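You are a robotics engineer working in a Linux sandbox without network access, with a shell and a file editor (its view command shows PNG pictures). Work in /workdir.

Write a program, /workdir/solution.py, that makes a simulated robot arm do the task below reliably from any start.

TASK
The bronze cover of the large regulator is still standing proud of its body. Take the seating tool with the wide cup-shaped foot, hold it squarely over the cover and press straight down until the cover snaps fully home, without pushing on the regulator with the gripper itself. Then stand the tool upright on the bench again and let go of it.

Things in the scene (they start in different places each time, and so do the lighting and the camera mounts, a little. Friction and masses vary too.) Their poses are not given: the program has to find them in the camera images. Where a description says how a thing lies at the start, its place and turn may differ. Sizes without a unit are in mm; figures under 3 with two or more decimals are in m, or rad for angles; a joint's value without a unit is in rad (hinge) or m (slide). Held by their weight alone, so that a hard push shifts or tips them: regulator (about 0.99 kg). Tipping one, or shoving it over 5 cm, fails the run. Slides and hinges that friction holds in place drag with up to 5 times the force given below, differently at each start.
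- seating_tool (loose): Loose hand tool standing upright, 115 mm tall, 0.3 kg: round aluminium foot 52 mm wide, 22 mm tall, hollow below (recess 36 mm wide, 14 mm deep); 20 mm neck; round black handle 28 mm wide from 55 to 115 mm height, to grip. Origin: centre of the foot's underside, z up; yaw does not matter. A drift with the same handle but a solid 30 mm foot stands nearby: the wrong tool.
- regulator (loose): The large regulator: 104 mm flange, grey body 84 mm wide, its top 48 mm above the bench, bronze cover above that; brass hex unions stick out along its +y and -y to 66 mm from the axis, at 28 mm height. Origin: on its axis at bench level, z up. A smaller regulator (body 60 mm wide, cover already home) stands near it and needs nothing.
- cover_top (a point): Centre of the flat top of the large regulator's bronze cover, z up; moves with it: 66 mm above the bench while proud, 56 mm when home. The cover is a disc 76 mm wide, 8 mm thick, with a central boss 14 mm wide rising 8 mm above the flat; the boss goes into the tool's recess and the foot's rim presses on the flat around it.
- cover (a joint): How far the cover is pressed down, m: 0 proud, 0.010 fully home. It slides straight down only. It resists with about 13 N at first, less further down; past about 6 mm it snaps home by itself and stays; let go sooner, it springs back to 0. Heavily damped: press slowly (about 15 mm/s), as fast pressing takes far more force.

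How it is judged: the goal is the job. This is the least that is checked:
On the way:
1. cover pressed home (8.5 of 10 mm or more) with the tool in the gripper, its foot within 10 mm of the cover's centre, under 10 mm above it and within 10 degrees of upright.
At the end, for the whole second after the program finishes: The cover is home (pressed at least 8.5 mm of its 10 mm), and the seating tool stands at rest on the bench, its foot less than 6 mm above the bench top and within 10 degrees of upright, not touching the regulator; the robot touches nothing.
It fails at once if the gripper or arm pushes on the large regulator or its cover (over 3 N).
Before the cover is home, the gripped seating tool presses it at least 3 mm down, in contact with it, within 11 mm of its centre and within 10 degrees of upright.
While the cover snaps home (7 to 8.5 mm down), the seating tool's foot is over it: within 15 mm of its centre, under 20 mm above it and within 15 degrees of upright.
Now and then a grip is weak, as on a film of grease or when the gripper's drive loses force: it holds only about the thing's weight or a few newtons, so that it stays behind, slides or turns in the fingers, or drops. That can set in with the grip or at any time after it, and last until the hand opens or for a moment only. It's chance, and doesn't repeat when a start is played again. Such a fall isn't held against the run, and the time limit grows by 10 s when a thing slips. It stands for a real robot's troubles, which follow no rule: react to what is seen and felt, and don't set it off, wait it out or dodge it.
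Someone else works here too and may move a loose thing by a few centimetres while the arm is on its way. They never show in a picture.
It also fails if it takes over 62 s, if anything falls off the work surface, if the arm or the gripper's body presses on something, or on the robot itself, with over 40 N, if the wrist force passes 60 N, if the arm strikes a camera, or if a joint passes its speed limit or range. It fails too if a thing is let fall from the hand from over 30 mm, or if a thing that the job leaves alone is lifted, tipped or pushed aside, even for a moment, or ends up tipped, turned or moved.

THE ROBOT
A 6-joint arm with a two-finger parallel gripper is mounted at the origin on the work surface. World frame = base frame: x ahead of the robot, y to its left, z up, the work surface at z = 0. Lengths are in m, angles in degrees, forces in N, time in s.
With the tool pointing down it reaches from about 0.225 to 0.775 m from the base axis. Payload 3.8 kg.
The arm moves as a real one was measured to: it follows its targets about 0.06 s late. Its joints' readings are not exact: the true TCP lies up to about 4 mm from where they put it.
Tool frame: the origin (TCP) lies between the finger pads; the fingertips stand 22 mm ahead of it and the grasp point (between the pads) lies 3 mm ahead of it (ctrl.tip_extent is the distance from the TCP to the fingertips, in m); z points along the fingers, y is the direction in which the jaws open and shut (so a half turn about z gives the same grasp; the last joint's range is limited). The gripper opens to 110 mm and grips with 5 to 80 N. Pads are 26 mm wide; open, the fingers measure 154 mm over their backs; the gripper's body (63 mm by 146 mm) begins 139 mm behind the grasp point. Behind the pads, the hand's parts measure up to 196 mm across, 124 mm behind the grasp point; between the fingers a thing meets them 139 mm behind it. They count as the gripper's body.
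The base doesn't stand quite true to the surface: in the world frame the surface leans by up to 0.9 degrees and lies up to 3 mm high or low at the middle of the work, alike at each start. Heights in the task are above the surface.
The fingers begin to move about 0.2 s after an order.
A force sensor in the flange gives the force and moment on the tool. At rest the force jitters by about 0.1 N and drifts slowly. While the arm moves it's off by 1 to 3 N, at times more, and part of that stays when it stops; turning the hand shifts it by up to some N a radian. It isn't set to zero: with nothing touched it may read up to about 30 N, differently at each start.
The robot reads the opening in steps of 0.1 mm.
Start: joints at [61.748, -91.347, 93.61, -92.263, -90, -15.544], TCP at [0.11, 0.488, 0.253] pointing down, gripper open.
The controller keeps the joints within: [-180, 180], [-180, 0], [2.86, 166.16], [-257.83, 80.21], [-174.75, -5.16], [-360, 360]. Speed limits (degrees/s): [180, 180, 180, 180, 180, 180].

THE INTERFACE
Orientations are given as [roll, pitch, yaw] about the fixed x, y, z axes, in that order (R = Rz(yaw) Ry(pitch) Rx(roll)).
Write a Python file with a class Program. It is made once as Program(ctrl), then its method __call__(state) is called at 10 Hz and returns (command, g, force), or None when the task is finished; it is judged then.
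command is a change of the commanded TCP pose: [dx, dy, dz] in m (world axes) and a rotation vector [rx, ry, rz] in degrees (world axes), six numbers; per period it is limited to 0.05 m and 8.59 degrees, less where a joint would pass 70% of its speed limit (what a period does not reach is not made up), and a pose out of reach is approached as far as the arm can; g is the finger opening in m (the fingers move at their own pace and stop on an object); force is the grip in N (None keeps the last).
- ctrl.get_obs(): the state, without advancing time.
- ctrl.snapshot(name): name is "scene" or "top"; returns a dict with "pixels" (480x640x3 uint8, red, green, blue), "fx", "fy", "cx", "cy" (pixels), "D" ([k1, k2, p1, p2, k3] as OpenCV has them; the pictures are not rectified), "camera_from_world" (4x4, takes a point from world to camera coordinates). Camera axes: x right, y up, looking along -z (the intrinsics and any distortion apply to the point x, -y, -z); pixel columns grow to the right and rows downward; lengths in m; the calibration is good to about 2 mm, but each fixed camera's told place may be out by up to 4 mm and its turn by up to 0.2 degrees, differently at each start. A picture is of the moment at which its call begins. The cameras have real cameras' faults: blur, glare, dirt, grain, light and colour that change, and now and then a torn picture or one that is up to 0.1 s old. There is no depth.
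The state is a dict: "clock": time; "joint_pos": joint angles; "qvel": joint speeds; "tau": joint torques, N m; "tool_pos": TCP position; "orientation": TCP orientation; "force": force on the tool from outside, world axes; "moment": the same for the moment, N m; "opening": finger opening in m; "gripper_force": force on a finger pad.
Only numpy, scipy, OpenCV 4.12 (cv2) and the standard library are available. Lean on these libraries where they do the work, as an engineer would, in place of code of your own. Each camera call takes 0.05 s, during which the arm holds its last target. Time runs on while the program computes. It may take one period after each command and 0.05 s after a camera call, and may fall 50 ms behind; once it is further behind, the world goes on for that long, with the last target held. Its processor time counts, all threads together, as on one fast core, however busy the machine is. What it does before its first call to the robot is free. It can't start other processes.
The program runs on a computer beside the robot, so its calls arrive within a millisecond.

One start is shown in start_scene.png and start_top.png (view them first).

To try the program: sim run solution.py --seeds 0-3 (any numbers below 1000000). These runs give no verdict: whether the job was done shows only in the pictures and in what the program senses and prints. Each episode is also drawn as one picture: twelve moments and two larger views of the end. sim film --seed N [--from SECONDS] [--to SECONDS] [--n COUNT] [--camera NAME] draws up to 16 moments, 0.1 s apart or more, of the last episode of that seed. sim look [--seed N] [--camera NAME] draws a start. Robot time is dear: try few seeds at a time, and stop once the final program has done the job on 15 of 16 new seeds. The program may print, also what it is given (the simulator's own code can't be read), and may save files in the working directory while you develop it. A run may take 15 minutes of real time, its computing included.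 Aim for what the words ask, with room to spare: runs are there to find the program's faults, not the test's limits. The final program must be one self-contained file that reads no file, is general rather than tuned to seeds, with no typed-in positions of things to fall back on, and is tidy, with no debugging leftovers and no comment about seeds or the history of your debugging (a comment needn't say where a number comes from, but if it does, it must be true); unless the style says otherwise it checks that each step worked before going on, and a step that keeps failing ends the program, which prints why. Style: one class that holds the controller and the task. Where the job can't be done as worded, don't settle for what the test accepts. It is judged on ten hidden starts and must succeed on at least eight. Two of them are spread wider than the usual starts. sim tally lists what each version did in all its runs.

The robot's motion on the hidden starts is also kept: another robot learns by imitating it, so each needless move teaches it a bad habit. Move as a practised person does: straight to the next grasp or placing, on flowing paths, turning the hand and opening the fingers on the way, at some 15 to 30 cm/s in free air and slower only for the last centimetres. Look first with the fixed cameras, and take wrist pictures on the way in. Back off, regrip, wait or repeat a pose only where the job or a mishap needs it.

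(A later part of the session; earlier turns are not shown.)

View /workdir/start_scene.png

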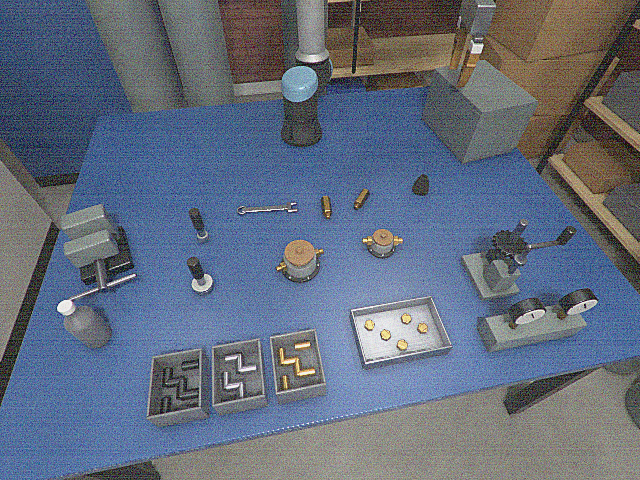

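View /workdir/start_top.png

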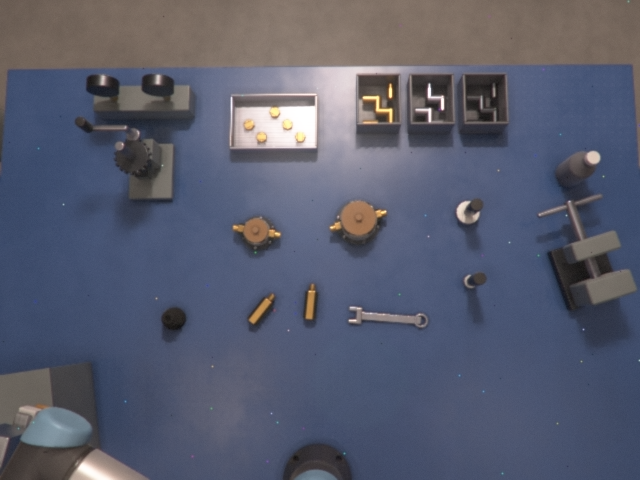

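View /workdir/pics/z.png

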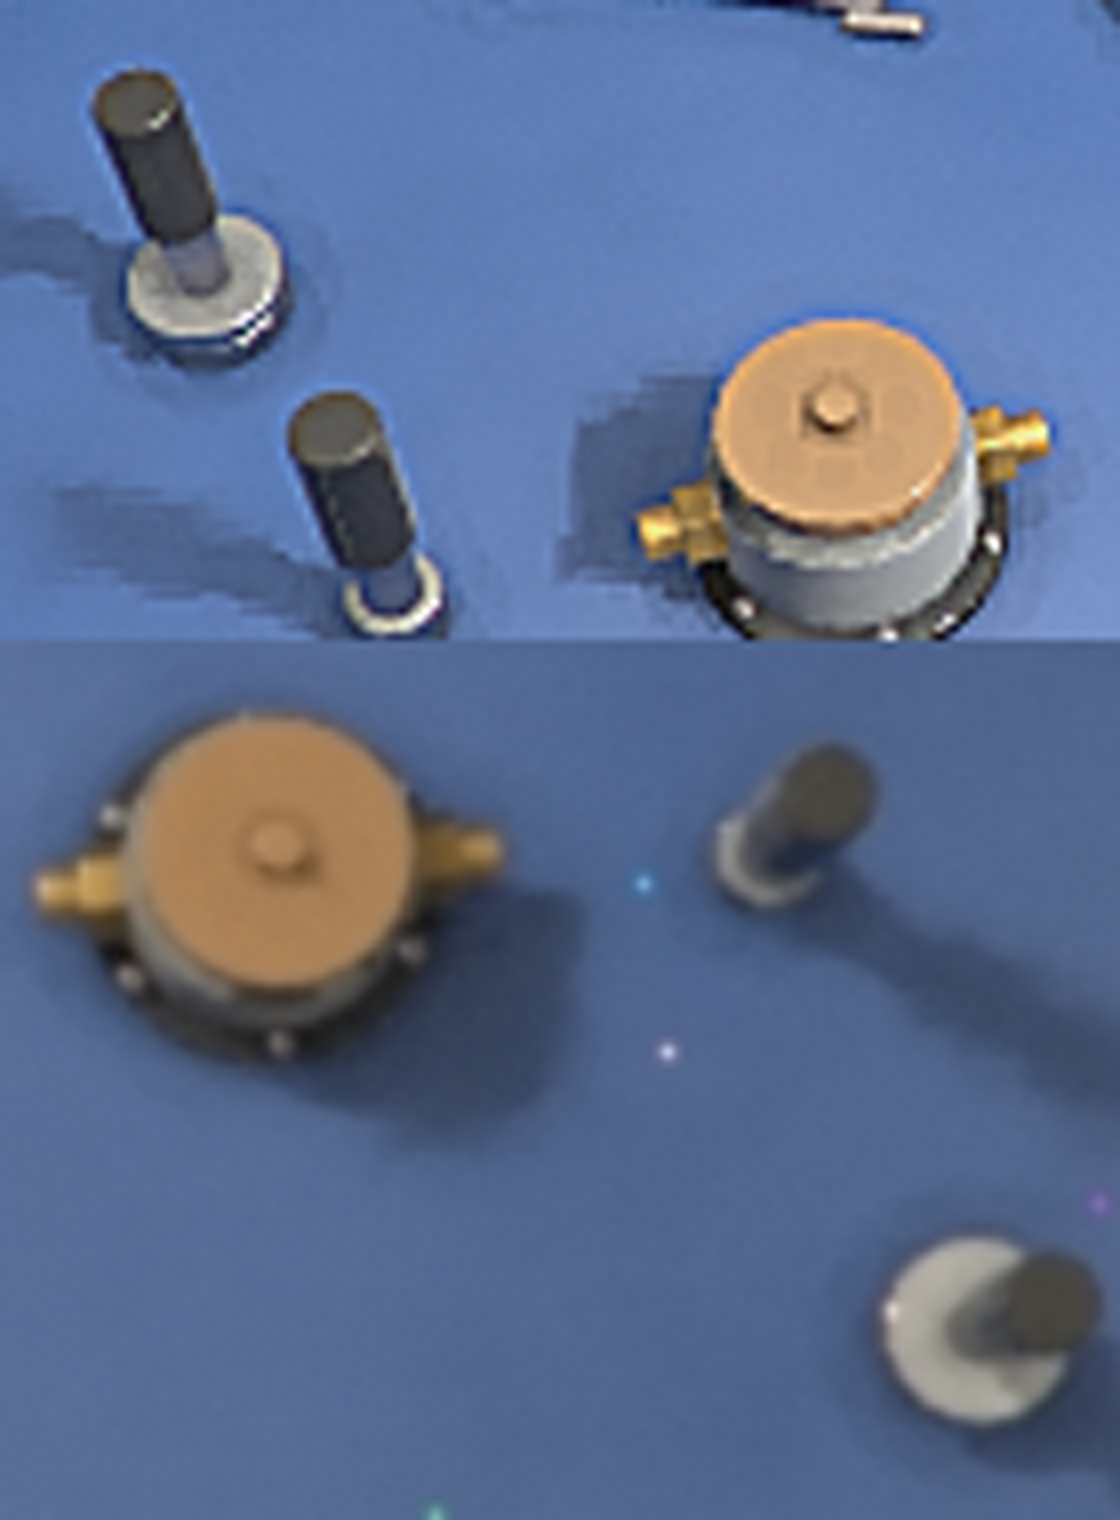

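```bash
cd /workdir; cat > vis.py <<'E'
import numpy as np, cv2
from numpy.lib.stride_tricks import sliding_window_view
cv2.setNumThreads(1)
UP=np.array([0,0,1.])
DARK,BRIGHT,BRONZE=range(3)
TONES=np.float32([[0,0,-1],[1,0,0],[.7,0,-.7]])
# radius, bottom, top, tone of silhouette, tone of end face
HANDLE=(.014,.055,.115,DARK,None)
NECK=(.010,.022,.055,None,None)
TOOL=((.026,0,.022,None,BRIGHT),NECK,HANDLE)
DRIFT=((.015,0,.022,None,BRIGHT),NECK,HANDLE)
BODY=((.052,0,.008,DARK,None),(.042,.008,.048,None,None))
REG=BODY+((.038,.058,.066,BRONZE,BRIGHT),)
class V:
    def prep(s,shot):
        tones=cv2.GaussianBlur(cv2.transform(shot['pixels'].astype(np.float32),TONES),(0,0),.8)
        gx=cv2.Sobel(tones,-1,1,0,scale=1/8);gy=cv2.Sobel(tones,-1,0,1,scale=1/8)
        n=cv2.sqrt(gx*gx+gy*gy+10.**2)
        T=np.diag([1.,-1,-1,1])@shot['camera_from_world']
        return dict(gx=np.ascontiguousarray((gx/n).transpose(2,0,1)),gy=np.ascontiguousarray((gy/n).transpose(2,0,1)),R=T[:3,:3],rvec=cv2.Rodrigues(T[:3,:3])[0],t=T[:3,3].copy(),eye=-T[:3,:3].T@T[:3,3],
            K=np.array([[shot['fx'],0,shot['cx']],[0,shot['fy'],shot['cy']],[0,0,1]]),D=np.asarray(shot['D'],float))
    def project(s,v,p):
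        return cv2.projectPoints(np.reshape(p,(-1,3)),v['rvec'],v['t'],v['K'],v['D'])[0][:,0]
    def back(s,v,px,z):
        r=v['R'].T@np.append(cv2.undistortPoints(np.reshape(px,(1,1,2)),v['K'],v['D']),1)
        return v['eye']+r*(z-v['eye'][2])/r[2]
    def outline(s,v,shape,o,axis=UP):
        sight=v['eye']-o
        u=np.cross(axis,sight);u/=np.linalg.norm(u)
        a=np.linspace(0,2*np.pi,24,endpoint=False)[:,None]
        ring=np.cos(a)*u+np.sin(a)*np.cross(axis,u)
        rims=s.project(v,np.array([[o+h*axis+p[0]*ring for h in p[1:3]] for p in shape])).astype(np.float32).reshape(len(shape),2,-1,2)
        facing=int(sight@axis>0)
        P,N,C,front=[],[],[],[]
        for part,rim in list(zip(shape,rims))[::-1 if facing else 1]:
            hull=cv2.convexHull(rim.reshape(-1,2))[:,0]
            for tone,loop in ((part[3],hull),(part[4],cv2.convexHull(rim[facing])[:,0])):
                if tone is None: continue
                loop=np.vstack([loop,loop[:1]]);d=np.diff(loop,axis=0);l=np.hypot(*d.T)+1e-9
                e=np.cumsum(l);at=np.arange(.5,e[-1],2.);k=np.searchsorted(e,at)
                t=d[k]/l[k,None];p=loop[k+1]-t*(e[k]-at)[:,None]
                ok=np.array([all(cv2.pointPolygonTest(h,q,True)<-1 for h in front) for q in p.tolist()])
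                P.append(p[ok]);N.append((t[:,::-1]*[-1,1])[ok]);C.append(np.full(ok.sum(),tone))
            front.append(hull)
        return np.vstack(P),np.vstack(N).astype(np.float32),np.concatenate(C)
    def match(s,v,shape,o,reach,axis=UP,fine=True):
        P,N,C=s.outline(v,shape,o,axis)
        r=int(np.ceil(reach*v['K'][0,0]/(v['R'][2]@(o-v['eye']))))
        corner=np.rint(P).astype(int)-r;w=2*r+1
        if corner.min()<0 or (corner.max(0)+w>(640,480)).any(): return 0.,o
        sc=sum(np.tensordot(N[:,i],sliding_window_view(v[g],(w,w),(1,2))[C,corner[:,1],corner[:,0]],1) for i,g in enumerate(('gx','gy')))/len(P)
        _,best,_,at=cv2.minMaxLoc(sc);shift=np.array(at,float)-r
        if fine:
            st=np.arange(-1,1.01,.125);G=np.stack(np.meshgrid(st,st),-1).reshape(-1,2)+shift
            tot=0
            for c in set(C):
                m=(P[C==c][None]+G[:,None]).astype(np.float32)
                for i,g in enumerate(('gx','gy')): tot=tot+cv2.remap(v[g][c],m,None,cv2.INTER_CUBIC)@N[C==c,i]
            best=tot.max()/len(P);shift=G[tot.argmax()]
        mid=o+axis*shape[-1][1]
        return best,o+s.back(v,s.project(v,mid)[0]+shift,mid[2])-mid
    def track(s,v,shape,o,reach,axis=UP):
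        return s.match(v,shape,s.match(v,shape,o,reach,axis,False)[1],.005,axis)
E
cat > t.py <<'E'
from vis import *
import pickle,time
np.set_printoptions(precision=1,suppress=True)
s=V();ims=[]
tiles=[np.array([x,y,0]) for x in np.arange(.25,.8,.1) for y in np.arange(-.5,.51,.1) if .22<np.hypot(x,y)<.82]
for i in range(8):
    d=pickle.load(open('data/s%d.pkl'%i,'rb'))
    t=time.process_time();T=s.prep(d['top'][0]);S=s.prep(d['scene'][0]);print(i,'prep',time.process_time()-t,len(tiles))
    for nm,sh in (('tool',TOOL),('drift',DRIFT),('reg',REG)):
        t=time.process_time()
        c=sorted([s.match(T,sh,o,.055,fine=False) for o in tiles],key=lambda a:-a[0])
        t=time.process_time()-t
        R=[]
        for _,o in c[:8]:
            a,p=s.match(T,sh,o,.008);b,q=s.track(S,sh,p,.02)
            if all(np.linalg.norm(p-r[3])>.02 for r in R):R.append((a+b,a,b,p,q))
        R.sort(key=lambda a:-a[0]);_,a,b,p,q=R[0]
        rep=[(s.track(s.prep(d['scene'][k]),sh,q,.02)[1]-q)[:2]*1e3 for k in (1,2)]
        print('  %5s %.3fs'%(nm,t),['%.2f/%.2f'%r[1:3] for r in R[:3]],p[:2]*1e3,(q-p)[:2]*1e3,*rep)
        for n,v,o in (('top',T,p),('scene',S,q)):
            P,N,C=s.outline(v,sh,o);c0=np.rint(P.mean(0)).astype(int)-32
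            im=cv2.resize(d[n][0]['pixels'][c0[1]:c0[1]+64,c0[0]:c0[0]+64,::-1],None,fx=4,fy=4,interpolation=cv2.INTER_CUBIC)
            for a,k in zip(P,C):cv2.circle(im,tuple(np.rint((a-c0+.5)*4-.5).astype(int).tolist()),1,[(0,255,0),(0,0,255),(255,255,0)][k],-1)
            ims.append(im)
cv2.imwrite('pics/z.png',np.vstack([np.hstack(ims[i:i+6]) for i in range(0,36,6)]))
E
OMP_NUM_THREADS=1 python3 t.py
```

View /workdir/pics/z.png

```text
0 prep 0.028307900999999996 60
   tool 0.032s ['0.87/0.95', '0.56/0.39', '0.35/0.54'] [ 455.2 -157. ] [-6.  -0.5] [ 0.9 -0.1] [ 0. -0.]
  drift 0.030s ['0.86/0.95', '0.47/0.68', '0.51/0.64'] [ 538.7 -233.6] [-3.7 -0.6] [ 0.4 -0. ] [ 0.4 -0. ]
    reg 0.046s ['0.70/0.85', '0.37/0.35', '0.35/0.22'] [550.1 172. ] [-3.3  0.9] [ 0. -0.] [ 0. -0.]
1 prep 0.011369503999999975 60
   tool 0.031s ['0.90/0.97', '0.51/0.33', '0.36/0.35'] [ 643.  -231.6] [ 5.7 -5.1] [0. 0.] [0. 0.]
  drift 0.027s ['0.76/0.94', '0.61/0.64', '0.46/0.38'] [ 403.  -274.8] [ 3.  -4.7] [0. 0.] [0. 0.]
    reg 0.047s ['0.77/0.76', '0.39/0.32', '0.39/0.32'] [634.4  15.1] [ 5.7 -4.1] [-0.1 -0.3] [0. 0.]
2 prep 0.008828042999999952 60
   tool 0.031s ['0.81/0.96', '0.50/0.45', '0.36/0.46'] [ 575.9 -288.4] [-6.1  0.3] [-0.  0.] [-0.  0.]
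  drift 0.027s ['0.72/0.98', '0.46/0.67', '0.50/0.50'] [ 463.3 -290.9] [-9.1  0.7] [0. 0.] [0. 0.]
    reg 0.047s ['0.70/0.93', '0.34/0.37', '0.29/0.24'] [635.1 143.3] [-6.7  2. ] [-0. -0.] [-0. -0.]
3 prep 0.008220223000000026 60
   tool 0.031s ['0.88/0.98', '0.57/0.42', '0.43/0.41'] [ 456.3 -348.5] [-3.9  1.9] [0. 0.] [0. 0.]
  drift 0.027s ['0.80/0.99', '0.54/0.64', '0.51/0.48'] [ 592.7 -290.3] [-2.4  2.8] [-0.  0.] [-0.4  0. ]
    reg 0.047s ['0.76/0.92', '0.40/0.33', '0.36/0.27'] [ 583.8 -146.4] [-2.1  4.7] [-0.  0.] [-0.  0.]
4 prep 0.009408083999999928 60
   tool 0.032s ['0.91/0.97', '0.43/0.42', '0.27/0.45'] [ 593.3 -297.4] [-5.4 -1.5] [ 0.4 -0. ] [ 0.4 -0. ]
  drift 0.027s ['0.81/0.61', '0.58/0.67', '0.45/0.47'] [ 444.1 -214.7] [-8.7  0.5] [ 0.4 -0.4] [ 0.5 -0. ]
    reg 0.048s ['0.77/0.90', '0.40/0.32', '0.29/0.37'] [579.8  97.5] [-5.8  2. ] [ 0. -0.] [ 0. -0.]
5 prep 0.010847464000000029 60
   tool 0.033s ['0.87/0.98', '0.51/0.39', '0.34/0.46'] [ 418.8 -194.1] [-4.8 -2.7] [-0.5  0. ] [-0.5  0. ]
  drift 0.028s ['0.85/0.98', '0.54/0.57', '0.37/0.70'] [ 644.7 -249.1] [-0.7 -2. ] [-0.  0.] [ 0.3 -0. ]
    reg 0.051s ['0.82/0.93', '0.39/0.43', '0.37/0.26'] [441.8 -31.6] [-5.9 -0.7] [ 0. -0.] [ 0.5 -0.1]
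6 prep 0.01084556400000003 60
   tool 0.032s ['0.88/0.96', '0.46/0.41', '0.47/0.24'] [ 578.1 -293.9] [-5.4 -2.7] [-0.  0.] [-0.  0.]
  drift 0.028s ['0.83/0.97', '0.57/0.64', '0.49/0.34'] [ 394.4 -354.9] [-7.3 -1.2] [0.5 0. ] [0. 0.]
    reg 0.049s ['0.76/0.87', '0.39/0.23', '0.28/0.25'] [469.2 248.3] [-3.9 -0.1] [ 0. -0.] [ 0. -0.]
7 prep 0.010515693999999964 60
   tool 0.032s ['0.89/0.92', '0.53/0.37', '0.36/0.49'] [ 407.7 -427.2] [-7.8  1.6] [0. 0.] [0. 0.]
  drift 0.028s ['0.85/0.96', '0.62/0.61', '0.51/0.39'] [ 565.8 -272.1] [-4.6  2.3] [-0.4  0. ] [-0.4  0. ]
    reg 0.049s ['0.75/0.91', '0.40/0.30', '0.33/0.27'] [468.3 -97.7] [-5.2  3.5] [0. 0.] [0. 0.]
```

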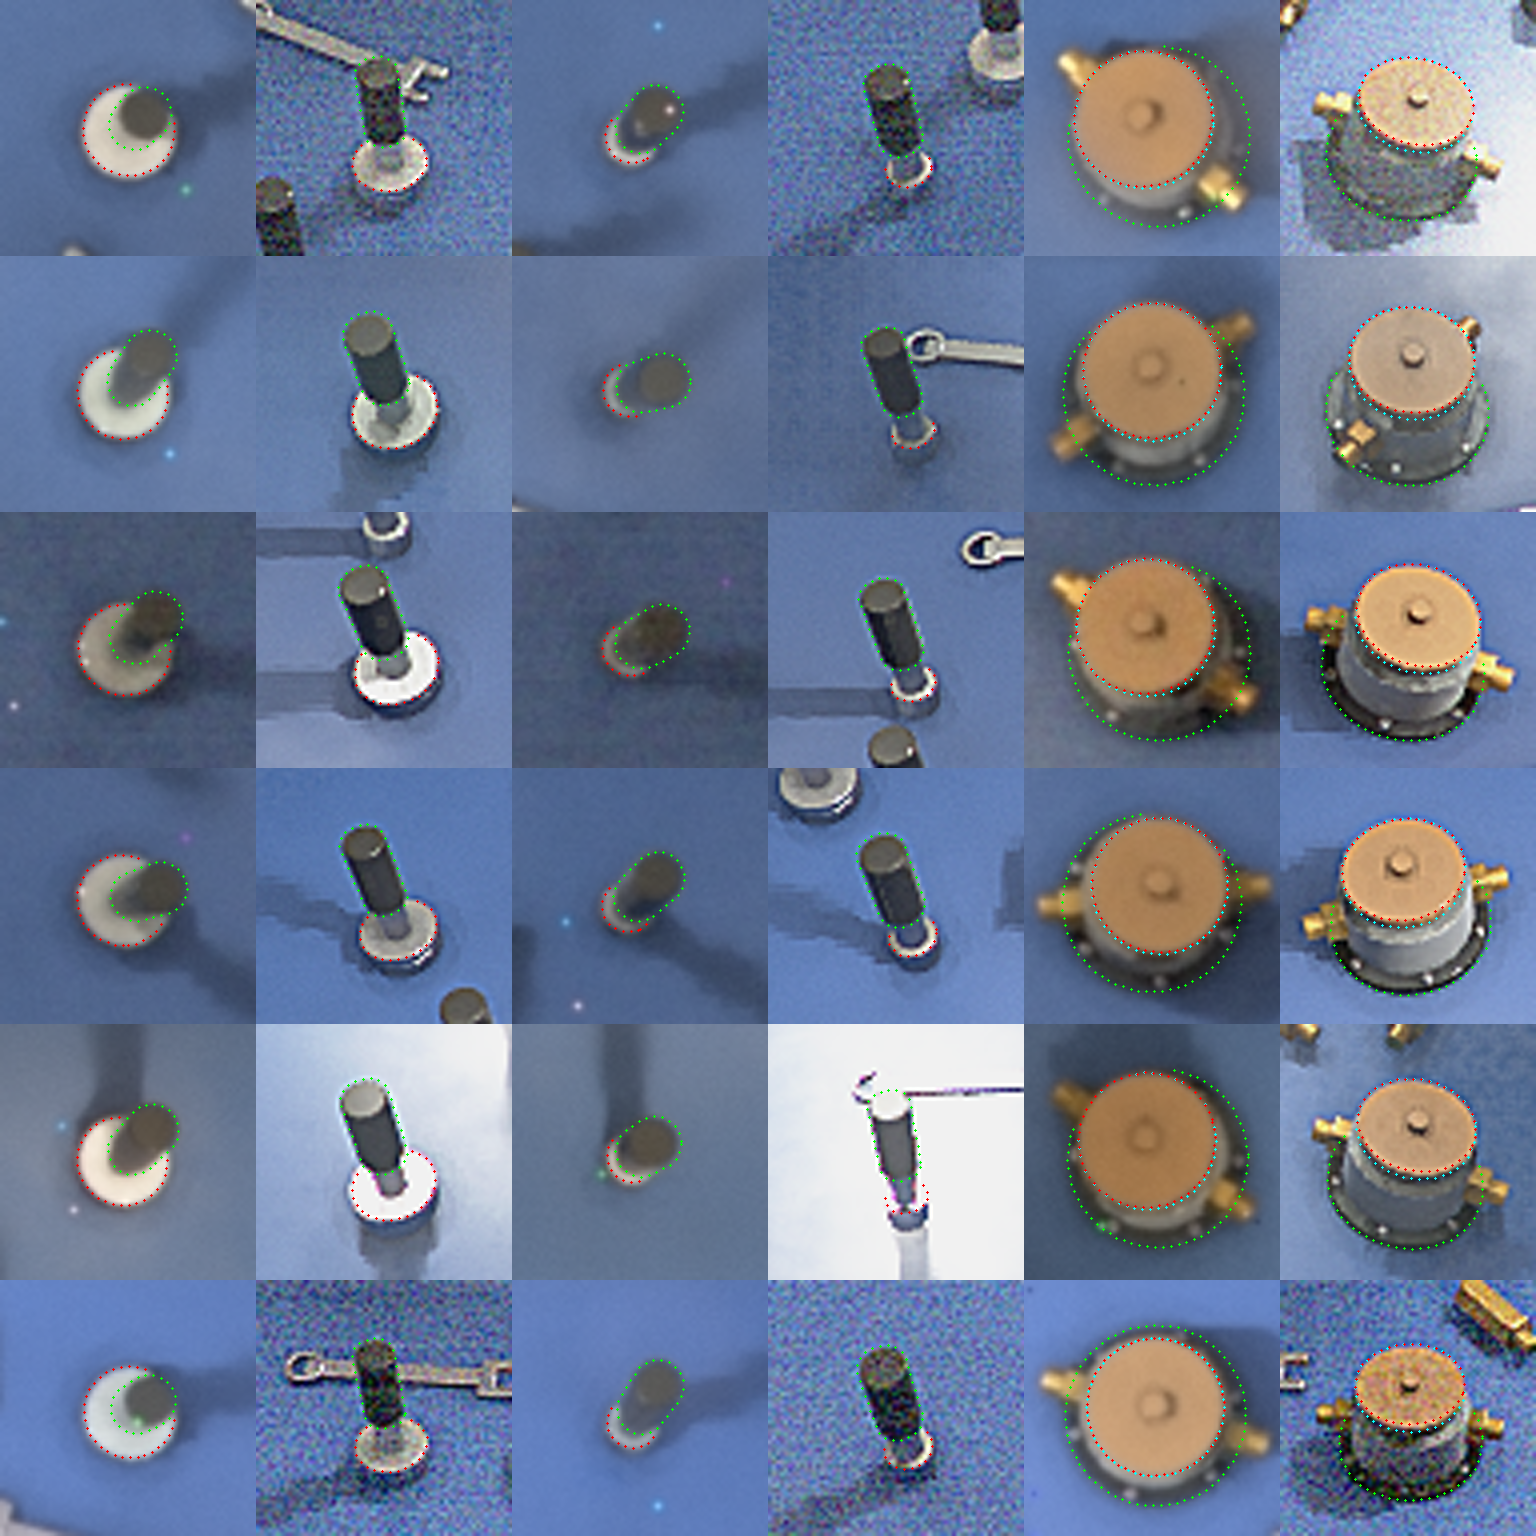

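```bash
cd /workdir; cat vis.py > proto.py; cat >> proto.py <<'E'
import pickle,time
from scipy.spatial.transform import Rotation as Rot
class Program(V):
    def __init__(s,ctrl):
        s.ctrl=ctrl;s.job=s.run();s.log=[];s.pics=[];s.ph='';s.g=.07;s.f=60;s.speed=0
    def __call__(s,st):
        s.st=st;c=next(s.job,None)
        s.log.append((s.ph,st,s.pos.copy()))
        if c is None: pickle.dump((s.log,s.pics),open('data/p_%d.pkl'%(s.tag),'wb'))
        return c
    def look(s,n):
        p=s.ctrl.snapshot(n);s.pics.append((s.ph,n,s.st,p));return s.prep(p)
    def step(s,pos,rot=None):
        rot=s.rot if rot is None else rot
        c=np.r_[pos-s.pos,(rot*s.rot.inv()).as_rotvec(degrees=True)];s.speed=np.linalg.norm(c[:3])/.1;s.pos,s.rot=np.array(pos),rot
        return c,s.g,s.f
    def move(s,way,rot=None,end=0,blend=.04):
        pts=[s.pos]+list(way);path=[pts[0]];t=np.linspace(0,1,15)[:,None]
        for a,b,c in zip(pts,pts[1:],pts[2:]):
            i,o=[b+(q-b)*min(.5,blend/(np.linalg.norm(q-b)+1e-9)) for q in (a,c)]
            path+=list((1-t)**2*i+2*t*(1-t)*b+t*t*o)
        path=np.array(path+[pts[-1]]);L=np.r_[0,np.cumsum(np.linalg.norm(np.diff(path,axis=0),axis=1))]
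        r0=s.rot;turn=((r0 if rot is None else rot)*r0.inv()).as_rotvec();d=0
        while d<L[-1]:
            v=min(.3,s.speed+.08,max(.02,np.sqrt(end**2+2*.35*(L[-1]-d))-.02));d=min(L[-1],d+v*.1)
            u=min(1,d/L[-1]/.8)
            yield s.step(np.array([np.interp(d,L,p) for p in path.T]),Rot.from_rotvec(turn*u*u*(3-2*u))*r0)
    def run(s):
        s.pos=np.array(s.st['tool_pos']);s.rot=Rot.from_euler('xyz',s.st['orientation'],degrees=True)
        T,S=s.look('top'),s.look('scene');s.tag=int(T['eye'][0]*1e4+.5)
        tiles=[np.array([x,y,0]) for x in np.arange(.25,.8,.1) for y in np.arange(-.5,.51,.1) if .22<np.hypot(x,y)<.82]
        def find(sh):
            o=max([s.match(T,sh,o,.055,fine=False) for o in tiles],key=lambda a:a[0])[1]
            p=s.match(T,sh,o,.008)[1];return p,s.track(S,sh,p,.02)[1]
        tt,ts=find(TOOL);rt,rs=find(REG);W=np.array([.25,.5,0])
        tool=tt+(ts-tt)*W;reg=rt+(rs-rt)*W
        e=S['eye']-(tool+reg)/2;rot=Rot.from_euler('xyz',[np.pi,0,np.pi+np.arctan2(e[1],e[0])])
        s.ph='go';yield from s.move([tool+UP*.25,tool+UP*.16],rot,blend=.08)
        S=s.look('scene');a,q=s.track(S,TOOL,ts,.06);print('tool',a,q-ts);tool+=q-ts;ts=q
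        yield from s.move([tool+UP*.15,tool+UP*.092])
        S=s.look('scene');a,q=s.track(S,TOOL,ts,.06);print('tool',a,q-ts)
        s.ph='close';s.g=0
        for i in range(10): yield s.step(s.pos)
        S=s.look('scene');a,q=s.track(S,TOOL,ts,.06);print('gripped',a,q-ts)
        s.ph='carry';yield from s.move([tool+UP*.23,reg+UP*.23,reg+UP*(.092+.09)])
        for i in range(2): yield s.step(s.pos)
        S=s.look('scene');s.look('top');a,q=s.track(S,REG,rs,.06);print('reg',a,q-rs)
        b,h=s.track(S,TOOL,rs+UP*.09,.03);print('held',b,h-rs)
        reg+=q-rs;reg[1]-=(h-rs)[1]
        yield from s.move([reg+UP*(.092+.076)],end=.015)
        s.ph='press';f0=s.st['force'][2]
        for i in range(45):
            F=s.st['force'][2]-f0
            if F>30 or s.pos[2]<.092+.045:break
            yield s.step(s.pos-UP*(.0012 if s.pos[2]>.092+.061 else .0005))
        for i in range(3): yield s.step(s.pos)
        S=s.look('scene');b,h=s.track(S,TOOL,q+UP*.056,.03);print('seated',b,h-q)
        s.ph='back';yield from s.move([reg+UP*.23,tool+UP*.23,tool+UP*.098],end=.015)
        s.ph='place';f0=s.st['force'][2]
        for i in range(15):
            if s.st['force'][2]-f0>5:break
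            yield s.step(s.pos-UP*.001)
        s.g=.07;s.ph='open'
        for i in range(6): yield s.step(s.pos)
        yield from s.move([tool+UP*.17]);s.look('scene');s.look('top')
E
sim run proto.py --seeds 0-2; cat > pl.py <<'E'
import pickle,sys,numpy as np
np.set_printoptions(precision=1,suppress=True,linewidth=200)
log,pics=pickle.load(open(sys.argv[1],'rb'));f0=log[0][1]['force'];m0=log[0][1]['moment']
for ph,st,p in log:
    if len(sys.argv)<3 or ph in sys.argv[2:]:print('%.2f'%st['clock'],ph,st['tool_pos']*1e3,'%.1f'%(p[2]*1e3),st['force']-f0,(st['moment']-m0)*10,'%.1f %.1f'%(st['opening']*1e3,st['gripper_force']))
E
python3 pl.py data/p_3287.pkl
```

```text
seed 0: ran (18.25 s, 0.05 s of it while the program computed)
  peaks (forces smoothed over 0.04 s; joint_speed as a share of its limit): {'wrist_N': 30.14, 'joint_speed': 0.31}
  printed:
    tool 0.9591881 [ 0.00081368 -0.00045747  0.        ]
    tool 0.95958704 [-0.00081368  0.00045747  0.        ]
    gripped 0.7482425 [-0.00036807  0.00246309  0.        ]
    reg 0.58772224 [ 0.00000000e+00 -5.55111512e-16  0.00000000e+00]
    held 0.6188437 [-0.00495402  0.00123431  0.09      ]
    seated 0.6345776 [ 0.00024973 -0.00281748  0.056     ]
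seed 1: ran (17.85 s, 0.05 s of it while the program computed)
  peaks (forces smoothed over 0.04 s; joint_speed as a share of its limit): {'wrist_N': 28.76, 'joint_speed': 0.26}
  printed:
    tool 0.94108933 [0.00000000e+00 1.16573418e-15 0.00000000e+00]
    tool 0.9339412 [-6.59570757e-05 -2.90452707e-04  0.00000000e+00]
    gripped 0.6412401 [0.00038932 0.00471889 0.        ]
    reg 0.58162224 [ 0.00020852 -0.00068881  0.        ]
    held 0.49561164 [-0.00020406  0.00063968  0.09      ]
    seated 0.5250951 [0.00288891 0.00010624 0.056     ]
seed 2: ran (19.55 s, 0.05 s of it while the program computed)
  peaks (forces smoothed over 0.04 s; joint_speed as a share of its limit): {'wrist_N': 29.12, 'joint_speed': 0.29}; upsets: ['seating_tool was moved 19 mm at 3.5 s']
  printed:
    tool 0.9895326 [ 1.55161605e-02 -9.91635263e-03 -2.22044605e-16]
    tool 0.99126565 [-2.22044605e-15  5.99520433e-15 -1.11022302e-16]
    gripped 0.6971892 [-2.22044605e-15  5.99520433e-15 -1.11022302e-16]
    reg 0.70203 [ 0.00099239 -0.0006758   0.        ]
    held 0.67178136 [-0.00215992  0.0001807   0.09      ]
    seated 0.5454988 [ 0.00423781 -0.00090011  0.056     ]
seed 0 drawn, picture: /workdir/pics/film_11_0.png
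seed 1 drawn, picture: /workdir/pics/film_11_1.png
seed 2 drawn, picture: /workdir/pics/film_11_2.png
3 run
0.00 go [110.  487.7 253.1] 253.0 [0. 0. 0.] [0. 0. 0.] 110.6 0.0
0.25 go [111.7 484.6 253. ] 253.0 [-0.3  0.8 -0.3] [ 0.8  0.5 -0. ] 110.6 0.0
0.35 go [117.1 474.4 253. ] 252.9 [-0.4  2.7  0.9] [1.  0.5 0. ] 110.6 0.0
0.45 go [126.4 457.2 252.9] 252.8 [0.2 1.  1. ] [0.9 0.3 0.1] 84.8 0.0
0.55 go [139.1 433.7 252.9] 252.6 [-0.2  1.3 -1.7] [ 0.9 -0.1  0.1] 71.8 0.0
0.65 go [153.2 407.2 252.8] 252.5 [-0.2  2.1  0.3] [ 0.3 -0.6  0.1] 70.2 0.0
0.75 go [167.4 380.7 252.7] 252.4 [-1.6 -0.9  1.2] [ 0.5 -0.8  0. ] 70.0 0.0
0.85 go [181.5 354.2 252.6] 252.2 [ 1.3 -1.4  0.3] [ 0.5 -1.1 -0.1] 70.0 0.0
0.95 go [195.6 327.8 252.5] 252.1 [ 0.5 -1.4 -1. ] [ 0.8 -1.3 -0. ] 70.0 0.0
1.05 go [209.7 301.3 252.3] 252.0 [1.6 0.  0.3] [ 1.  -1.6 -0. ] 70.0 0.0
1.15 go [223.8 274.8 252.2] 251.9 [ 3.  -0.4 -0.2] [ 0.8 -2.  -0.2] 70.0 0.0
1.25 go [237.9 248.4 252. ] 251.7 [ 1.9 -0.7  0.1] [ 0.8 -2.4 -0.3] 70.0 0.0
1.35 go [252.  221.9 251.9] 251.6 [ 2.1 -0.  -2.2] [ 0.9 -2.9 -0.4] 70.0 0.0
1.45 go [266.2 195.5 251.8] 251.5 [ 2.9 -3.2 -0.2] [ 1.  -3.2 -0.4] 70.0 0.0
1.55 go [280.2 169.1 251.6] 251.4 [ 3.  -1.   0.2] [ 1.  -3.7 -0.7] 70.0 0.0
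1.65 go [294.3 142.6 251.5] 251.2 [ 3.9 -1.3  1.2] [ 0.9 -4.  -0.8] 70.0 0.0
1.75 go [308.4 116.1 251.4] 251.1 [ 3.6 -1.7 -0.8] [ 0.9 -4.2 -0.9] 70.0 0.0
1.85 go [322.5  89.6 251.3] 251.0 [ 4.7 -3.6 -0.8] [ 0.6 -4.6 -1.1] 70.0 0.0
1.95 go [336.6  63.2 251.2] 250.9 [ 5.6 -3.7 -0.8] [ 0.4 -4.8 -1.2] 70.0 0.0
2.05 go [350.7  36.7 251. ] 250.7 [ 5.4 -4.   0.2] [ 0.1 -5.1 -1.2] 70.0 0.0
2.15 go [364.8  10.3 250.9] 250.6 [ 2.6 -3.4 -0.8] [ 0.1 -5.  -1.4] 70.0 0.0
2.25 go [378.9 -16.2 250.8] 250.5 [ 4.  -4.8  1.1] [-0.3 -5.3 -1.7] 70.0 0.0
2.35 go [393.  -42.7 250.7] 250.3 [ 3.6 -4.9 -0.7] [-0.5 -5.3 -1.5] 70.0 0.0
2.45 go [407.  -69.2 250.6] 248.6 [ 3.1 -3.8 -0.5] [-0.2 -5.4 -1.7] 70.0 0.0
2.55 go [421.2 -95.7 249.8] 242.1 [ 3.2 -5.1  0. ] [-0.5 -5.3 -1.6] 70.0 0.0
2.65 go [ 434.5 -120.8  245.9] 228.5 [ 4.1 -5.4  0.5] [-0.9 -5.5 -1.6] 70.0 0.0
2.75 go [ 445.3 -141.3  236.2] 210.0 [ 4.2 -4.5 -0.6] [-1.5 -5.7 -1.7] 70.0 0.0
2.85 go [ 451.8 -153.6  220.2] 193.3 [ 4.1 -7.2  1.2] [-2.1 -5.8 -1.6] 70.0 0.0
2.95 go [ 453.6 -157.3  202.4] 180.0 [ 4.4 -5.7  0.8] [-1.6 -5.5 -1.7] 70.0 0.0
3.05 go [ 453.6 -157.3  187.2] 170.2 [ 3.7 -6.3  0.8] [-0.6 -5.3 -1.7] 70.0 0.0
3.15 go [ 453.6 -157.2  175.6] 163.7 [ 3.8 -5.7 -0.5] [-0.9 -5.3 -1.7] 70.0 0.0
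3.25 go [ 453.6 -157.2  167.2] 160.6 [ 3.7 -5.8  0.6] [-0.7 -5.2 -1.7] 70.0 0.0
3.35 go [ 453.6 -157.2  162.3] 160.0 [ 3.2 -6.   0.4] [-0.7 -5.2 -1.7] 70.0 0.0
3.45 go [ 453.6 -157.2  160.3] 151.4 [ 3.1 -5.5  0.2] [-0.7 -5.  -1.6] 70.0 0.0
3.60 go [ 454.2 -157.5  156.4] 134.8 [ 2.8 -5.4  0.1] [-0.9 -5.2 -1.6] 70.0 0.0
3.70 go [ 454.7 -157.8  144.3] 119.5 [ 3.6 -6.1  1.2] [-1.  -5.4 -1.6] 70.0 0.0
3.80 go [ 454.5 -157.7  128. ] 107.6 [ 4.  -6.1  0.7] [-0.9 -5.2 -1.6] 70.0 0.0
3.90 go [ 454.4 -157.7  114.1] 99.2 [ 3.8 -6.1 -1. ] [-0.7 -5.1 -1.7] 70.0 0.0
4.00 go [ 454.3 -157.6  103.7] 94.1 [ 2.5 -4.8 -0.1] [-0.7 -5.  -1.7] 70.0 0.0
4.10 go [ 454.3 -157.6   96.8] 92.1 [ 3.6 -5.8  0.1] [-0.7 -5.2 -1.6] 70.0 0.0
4.20 go [ 454.3 -157.6   93.1] 92.0 [ 3.7 -5.5  0.4] [-0.7 -5.1 -1.5] 70.0 0.0
4.30 close [ 454.4 -157.6   91.9] 92.0 [ 3.8 -5.5  0.2] [-0.8 -5.4 -1.4] 70.0 0.0
4.45 close [ 454.5 -157.7   92. ] 92.0 [ 3.7 -5.3  0.1] [-0.7 -5.3 -1.7] 70.0 0.0
4.55 close [ 454.5 -157.7   92.1] 92.0 [ 3.7 -5.3  0.3] [-0.7 -5.2 -1.5] 70.0 0.0
4.65 close [ 454.5 -157.7   92. ] 92.0 [ 3.8 -5.2  0.1] [-0.9 -5.3 -1.6] 44.1 0.0
4.75 close [ 454.5 -157.7   92.1] 92.0 [ 3.7 -5.5  1.1] [-1.  -5.  -1.6] 25.0 60.0
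4.85 close [ 454.5 -157.7   92.1] 92.0 [ 3.8 -5.5  0.6] [-0.9 -5.2 -1.6] 25.0 60.0
4.95 close [ 454.5 -157.7   92.1] 92.0 [ 3.8 -5.1  0.7] [-0.9 -5.3 -1.7] 25.0 60.0
5.05 close [ 454.5 -157.7   92. ] 92.0 [ 3.5 -5.3  0.9] [-0.9 -5.2 -1.6] 25.0 60.0
5.15 close [ 454.5 -157.7   92. ] 92.0 [ 3.6 -5.2  0.7] [-0.9 -5.2 -1.5] 25.0 60.0
5.25 close [ 454.5 -157.7   92.1] 92.0 [ 3.5 -5.6  0.7] [-0.9 -5.2 -1.5] 25.0 60.0
5.35 carry [ 454.5 -157.7   92.1] 100.0 [ 3.9 -5.   1.2] [-0.9 -5.2 -1.5] 25.0 60.0
5.50 carry [ 454.  -157.4   95.1] 116.0 [ 2.7 -5.9 -4.8] [-0.5 -4.7 -1.5] 25.0 60.0
5.60 carry [ 454.  -157.4  106.5] 140.0 [ 3.  -5.4 -4.2] [-0.7 -4.8 -1.6] 25.0 60.0
5.70 carry [ 454.1 -157.5  126. ] 170.0 [ 3.5 -6.  -4. ] [-0.9 -5.3 -1.6] 25.0 60.0
5.80 carry [ 454.3 -157.6  152.7] 200.0 [ 4.4 -6.  -4. ] [-0.9 -5.3 -1.6] 25.0 60.0
5.90 carry [ 454.7 -157.4  183. ] 224.6 [ 3.6 -7.8 -2.4] [-1.3 -5.3 -1.5] 25.0 60.0
6.00 carry [ 456.7 -150.8  210.7] 230.0 [ 4.9 -6.  -2.1] [-3.4 -5.  -1.6] 25.0 60.0
6.10 carry [ 463.  -130.5  227.3] 230.0 [ 4.  -6.2 -0.8] [-3.5 -5.3 -1.7] 25.0 60.0
6.20 carry [ 470.9 -101.8  230.1] 230.0 [ 3.3 -6.3 -2.3] [-1.2 -5.5 -1.7] 25.0 60.0
6.30 carry [479.  -72.8 229.8] 230.0 [ 2.  -7.5 -3.2] [-1.  -5.3 -1.6] 25.0 60.0
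6.40 carry [487.2 -43.9 229.8] 230.0 [ 3.  -6.1 -4.4] [-1.1 -5.4 -1.6] 25.0 60.0
6.50 carry [495.5 -15.1 229.8] 230.0 [ 1.7 -6.5 -4.1] [-1.3 -5.3 -1.6] 25.0 60.0
6.60 carry [503.8  13.7 229.8] 230.0 [ 2.8 -7.  -3.8] [-1.5 -5.4 -1.6] 25.0 60.0
6.70 carry [512.   42.5 229.8] 230.0 [ 5.7 -6.3 -2.2] [-1.2 -5.5 -1.5] 25.0 60.0
6.80 carry [520.3  71.4 229.8] 230.0 [ 2.9 -6.7 -3.8] [-1.4 -5.2 -1.6] 25.0 60.0
6.90 carry [528.3  99.2 229.8] 229.9 [ 2.6 -6.2 -1. ] [-0.9 -5.5 -1.5] 25.0 60.0
7.00 carry [535.4 124.3 229.7] 226.9 [ 3.5 -5.5 -3. ] [-0.7 -5.3 -1.6] 25.0 60.0
7.10 carry [541.6 145.9 228.4] 216.9 [ 3.8 -5.1 -2. ] [-0.5 -5.3 -1.7] 25.0 60.0
7.20 carry [546.5 162.7 222.4] 203.7 [ 3.3 -5.1 -2.3] [ 0.2 -5.8 -1.6] 25.0 60.0
7.30 carry [548.8 171.3 210.8] 193.4 [ 3.7 -5.1 -3.1] [ 0.5 -5.9 -1.7] 25.0 60.0
7.40 carry [549.  172.7 198.7] 186.4 [ 3.4 -5.1 -2.4] [-0.8 -5.2 -1.6] 25.0 60.0
7.50 carry [548.9 172.6 189.8] 182.9 [ 3.5 -5.4 -3. ] [-1.  -5.2 -1.6] 25.0 60.0
7.60 carry [548.9 172.5 184.4] 182.0 [ 3.6 -5.3 -3.6] [-0.9 -5.2 -1.7] 25.0 60.0
7.70 carry [549.  172.5 182. ] 182.0 [ 3.5 -5.3 -3.5] [-1.  -5.2 -1.6] 25.0 60.0
7.80 carry [549.  172.5 181.6] 182.0 [ 4.  -5.  -3.2] [-1.  -5.4 -1.6] 25.0 60.0
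7.90 carry [549.1 172.5 181.7] 174.0 [ 3.6 -5.1 -3.2] [-0.9 -5.2 -1.6] 25.0 60.0
8.10 carry [549.4 172.2 178.4] 169.4 [ 4.1 -4.8 -1.6] [-0.7 -5.7 -1.7] 25.0 60.0
8.20 carry [549.  171.6 171.6] 168.0 [ 3.  -5.4 -3.3] [-1.1 -5.  -1.6] 25.0 60.0
8.30 press [548.9 171.3 168.3] 166.8 [ 3.6 -5.7 -3.3] [-1.2 -5.1 -1.6] 25.0 60.0
8.40 press [549.1 171.3 167.1] 165.6 [ 3.2 -5.9 -2.6] [-1.  -5.  -1.7] 25.0 60.0
8.50 press [549.1 171.3 166. ] 164.4 [ 3.6 -5.4 -2.8] [-1.1 -5.1 -1.5] 25.0 60.0
8.60 press [549.1 171.2 164.8] 163.2 [ 3.5 -5.7 -2.9] [-1.1 -5.3 -1.6] 25.0 60.0
8.70 press [549.  171.3 163.6] 162.0 [ 3.5 -5.8 -2.9] [-1.  -5.2 -1.7] 25.0 60.0
8.80 press [549.  171.3 162.3] 160.8 [ 3.7 -5.5 -3. ] [-1.  -5.1 -1.5] 25.0 60.0
8.90 press [549.1 171.3 161.1] 159.6 [ 3.3 -5.7 -3.2] [-1.  -5.2 -1.6] 25.0 60.0
9.00 press [549.1 171.3 160. ] 158.4 [ 3.2 -5.9 -2.7] [-1.2 -5.2 -1.7] 25.0 60.0
9.10 press [549.1 171.3 158.7] 157.2 [ 3.  -5.6 -3. ] [-1.1 -5.  -1.6] 25.0 60.0
9.20 press [549.1 171.3 157.6] 156.0 [ 3.4 -5.9 -3. ] [-1.1 -5.1 -1.5] 25.0 60.0
9.30 press [549.1 171.3 156.4] 154.8 [ 3.4 -5.8 -2.9] [-1.1 -5.1 -1.8] 25.0 60.0
9.40 press [549.  171.3 155.1] 153.6 [ 3.4 -5.7 -2.7] [-1.  -5.1 -1.6] 25.0 60.0
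9.50 press [549.1 171.3 154. ] 152.4 [ 3.2 -5.6 -3.2] [-1.  -5.2 -1.6] 25.0 60.0
9.60 press [549.4 171.3 153.4] 151.9 [ 1.4 -5.4 11.6] [-2.   4.9 -2.1] 25.0 60.0
9.70 press [549.6 171.3 153. ] 151.4 [ 1.  -5.7 11.7] [-2.9  5.3 -1.8] 25.0 60.0
9.80 press [549.5 171.3 152.5] 150.9 [ 1.2 -5.4 10.4] [-2.6  4.5 -1.9] 25.0 60.0
9.90 press [549.5 171.3 151.9] 150.4 [ 1.3 -5.3  9.3] [-2.6  3.4 -1.9] 25.0 60.0
10.00 press [549.5 171.3 151.3] 149.9 [ 1.9 -5.7  8.1] [-2.6  2.2 -1.8] 25.0 60.0
10.10 press [549.5 171.3 150.8] 149.4 [ 2.1 -5.7  7.1] [-2.4  1.1 -1.7] 25.0 60.0
10.20 press [549.4 171.3 150.1] 148.9 [ 2.3 -5.6  5.5] [-2.5 -0.  -1.8] 25.0 60.0
10.30 press [549.4 171.3 149.5] 148.4 [ 2.8 -6.   4.5] [-2.5 -1.2 -1.7] 25.0 60.0
10.40 press [549.3 171.3 148.9] 147.9 [ 2.8 -5.6  3.1] [-2.3 -2.3 -1.6] 25.0 60.0
10.50 press [549.3 171.3 148.3] 147.4 [ 3.3 -5.5  2.1] [-2.2 -3.4 -1.6] 25.0 60.0
10.60 press [549.3 171.2 147.7] 146.9 [ 3.8 -5.7  0.9] [-2.2 -4.5 -1.7] 25.0 60.0
10.70 press [549.2 171.2 147.1] 146.4 [ 4.1 -5.8 -0.5] [-2.2 -5.4 -1.6] 25.0 60.0
10.80 press [549.2 171.2 146.5] 145.9 [ 3.4 -5.8 -1.9] [-1.7 -5.5 -1.5] 25.0 60.0
10.90 press [549.1 171.2 145.9] 145.4 [ 3.7 -5.4 -2.5] [-1.  -5.1 -1.6] 25.0 60.0
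11.00 press [549.1 171.3 145.4] 144.9 [ 3.8 -5.4 -3.2] [-0.9 -5.1 -1.6] 25.0 60.0
11.10 press [549.1 171.3 144.9] 144.4 [ 3.5 -6.  -3. ] [-1.  -5.2 -1.6] 25.0 60.0
11.20 press [549.1 171.2 144.4] 143.9 [ 3.3 -5.4 -3.1] [-1.  -5.2 -1.6] 25.0 60.0
11.30 press [549.  171.3 143.9] 143.4 [ 3.2 -5.8 -2.9] [-1.  -5.  -1.6] 25.0 60.0
11.40 press [549.2 171.3 143.6] 142.9 [ 2.1 -5.6  2.5] [-1.7 -0.9 -1.7] 25.0 60.0
11.50 press [549.3 171.3 143.5] 142.4 [ 1.4 -5.2  6.2] [-2.2  2.3 -2. ] 25.0 60.0
11.60 press [549.5 171.3 143.3] 141.9 [ 0.7 -5.2 11. ] [-2.6  5.1 -1.9] 25.0 60.0
11.70 press [549.7 171.3 143.2] 141.4 [ 0.2 -5.4 15.1] [-3.2  7.6 -2.1] 25.0 60.0
11.80 press [549.9 171.4 143.1] 140.9 [-0.1 -5.1 19.8] [-3.8 10.  -2. ] 25.0 60.0
11.90 press [550.1 171.3 142.9] 140.4 [-0.5 -5.3 23.9] [-4.3 12.2 -2. ] 25.0 60.0
12.00 press [550.2 171.4 142.8] 140.4 [-1.8 -5.2 28.7] [-4.8 16.2 -2.1] 25.0 60.0
12.10 press [550.3 171.4 142.8] 140.4 [-2.6 -5.5 29.4] [-5.2 18.3 -2.2] 25.0 60.0
12.20 press [550.3 171.3 142.8] 140.4 [-2.2 -5.3 29.5] [-5.1 18.  -2.1] 25.0 60.0
12.30 back [550.3 171.4 142.8] 148.4 [-2.5 -5.2 29.2] [-5.2 18.  -2.3] 25.0 60.0
12.45 back [549.2 171.3 144.7] 164.4 [ 1.8 -5.4 -5. ] [-0.8 -2.4 -1.6] 25.0 60.0
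12.55 back [548.8 171.2 154.9] 188.4 [ 3.2 -4.5 -3.9] [-1.  -5.1 -1.6] 25.0 60.0
12.65 back [548.9 171.3 174.3] 216.9 [ 3.7 -5.1 -4.2] [-0.9 -5.3 -1.7] 25.0 60.0
12.75 back [548.3 168.2 200.5] 229.7 [ 2.1 -5.5 -3.1] [ 0.4 -5.8 -1.6] 25.0 60.0
12.85 back [544.5 153.3 222.8] 230.0 [ 3.2 -3.8 -1.4] [ 1.9 -6.9 -1.6] 25.0 60.0
12.95 back [536.8 126.4 230.1] 230.0 [ 3.8 -6.1 -1.1] [-0.7 -6.2 -1.6] 25.0 60.0
13.05 back [528.1  97.4 229.9] 230.0 [ 3.9 -6.1 -3.1] [-1.1 -5.5 -1.7] 25.0 60.0
13.15 back [519.7  68.5 229.8] 230.0 [ 5.  -5.9 -3.6] [-1.1 -5.6 -1.6] 25.0 60.0
13.25 back [511.4  39.7 229.8] 230.0 [ 3.9 -4.8 -3.5] [-1.  -5.4 -1.7] 25.0 60.0
13.35 back [503.1  10.9 229.8] 230.0 [ 5.2 -5.4 -2.9] [-1.  -5.6 -1.7] 25.0 60.0
13.45 back [494.8 -17.9 229.8] 230.0 [ 3.5 -3.7 -1.5] [-0.9 -5.5 -1.5] 25.0 60.0
13.55 back [486.5 -46.7 229.8] 230.0 [ 3.3 -4.2 -3.4] [-1.  -5.6 -1.6] 25.0 60.0
13.65 back [478.2 -75.5 229.8] 230.0 [ 2.7 -5.2 -4.1] [-0.9 -5.5 -1.6] 25.0 60.0
13.75 back [ 469.9 -104.3  229.8] 220.8 [ 3.4 -4.5 -2.9] [-0.8 -5.7 -1.6] 25.0 60.0
13.85 back [ 462.1 -132.4  225.9] 196.0 [ 2.9 -5.3 -1.5] [-1.4 -5.7 -1.7] 25.0 60.0
13.95 back [ 456.7 -152.3  210. ] 171.8 [ 1.6 -7.2 -0.6] [-4.  -4.9 -1.7] 25.0 60.0
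14.05 back [ 454.5 -157.9  185. ] 151.0 [ 2.6 -5.4 -3.1] [-2.5 -4.8 -1.7] 25.0 60.0
14.15 back [ 454.3 -157.7  162.2] 133.7 [ 3.2 -3.9 -3.4] [-1.  -5.2 -1.5] 25.0 60.0
14.25 back [ 454.3 -157.6  142.9] 119.8 [ 3.9 -5.8 -3.5] [-0.9 -5.2 -1.7] 25.0 60.0
14.35 back [ 454.2 -157.5  127.1] 109.4 [ 3.8 -5.5 -3.3] [-0.8 -5.1 -1.7] 25.0 60.0
14.45 back [ 454.2 -157.5  114.8] 102.3 [ 3.3 -5.4 -3.7] [-0.9 -5.  -1.6] 25.0 60.0
14.55 back [ 454.2 -157.5  105.9] 98.6 [ 3.5 -5.5 -3.5] [-0.9 -5.  -1.8] 25.0 60.0
14.65 back [ 454.2 -157.5  100.4] 98.0 [ 3.3 -5.8 -3.4] [-0.9 -5.  -1.5] 25.0 60.0
14.75 place [ 454.2 -157.5   98. ] 97.0 [ 3.2 -5.6 -3.4] [-0.9 -4.9 -1.6] 25.0 60.0
14.85 place [ 454.3 -157.6   97.3] 96.0 [ 3.3 -5.7 -3.1] [-1.  -5.1 -1.6] 25.0 60.0
14.95 place [ 454.3 -157.6   96.3] 95.0 [ 3.3 -5.6 -3.3] [-1.  -5.  -1.4] 25.0 60.0
15.05 place [ 454.3 -157.5   95.3] 94.0 [ 3.4 -5.8 -2.6] [-0.9 -5.  -1.7] 25.0 60.0
15.15 place [ 454.3 -157.6   94.3] 93.0 [ 2.7 -5.4 -3. ] [-0.9 -4.9 -1.5] 25.0 60.0
15.25 place [ 454.3 -157.6   93.3] 92.0 [ 3.4 -5.4 -2.6] [-1.  -5.  -1.6] 25.0 60.0
15.35 place [ 454.3 -157.5   92.3] 91.0 [ 3.5 -6.  -2.9] [-0.8 -5.  -1.6] 25.0 60.0
15.45 open [ 454.6 -157.7   91.8] 91.0 [ 1.6 -2.8 12.5] [ 6.3  2.7 -1.9] 25.0 60.0
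15.55 open [ 454.9 -157.9   91.8] 91.0 [ 0.8 -3.2 14.2] [ 6.8  4.2 -2. ] 25.0 60.0
15.65 open [ 454.9 -157.9   91.8] 91.0 [ 1.1 -3.2 13.7] [ 6.4  3.9 -2. ] 25.0 60.0
15.75 open [ 454.5 -157.7   91.2] 91.0 [ 3.8 -5.7 -0. ] [-0.9 -5.  -1.6] 51.0 0.0
15.85 open [ 454.5 -157.7   91. ] 91.0 [ 3.4 -5.3  0.4] [-0.8 -5.3 -1.6] 67.6 0.0
15.95 open [ 454.5 -157.7   91. ] 91.0 [ 3.5 -5.3  0.4] [-0.7 -5.1 -1.6] 69.7 0.0
16.05 open [ 454.5 -157.7   91. ] 99.0 [ 3.2 -5.4  0.2] [-0.7 -5.1 -1.5] 70.0 0.0
16.15 open [ 454.2 -157.5   94.4] 115.0 [ 3.8 -5.5 -1.5] [-0.6 -5.1 -1.5] 70.0 0.0
16.25 open [ 454.2 -157.5  105.8] 132.6 [ 4.  -6.4 -1.1] [-0.9 -5.2 -1.6] 70.0 0.0
16.35 open [ 454.5 -157.7  122.7] 146.8 [ 3.6 -6.4 -0.6] [-0.8 -5.2 -1.6] 70.0 0.0
16.45 open [ 454.6 -157.8  139. ] 157.5 [ 2.6 -6.2 -0.2] [-0.7 -5.4 -1.6] 70.0 0.0
16.55 open [ 454.7 -157.8  151.7] 164.9 [ 3.1 -5.1 -0.4] [-0.7 -5.3 -1.6] 70.0 0.0
16.65 open [ 454.6 -157.8  161. ] 168.9 [ 3.4 -5.5 -0.1] [-0.7 -5.2 -1.6] 70.0 0.0
16.75 open [ 454.6 -157.8  166.8] 170.0 [ 3.1 -5.1 -0.2] [-0.7 -5.3 -1.6] 70.0 0.0
16.85 open [ 454.6 -157.8  169.6] 170.0 [ 3.6 -5.4 -0.2] [-0.8 -5.2 -1.6] 70.0 0.0
```

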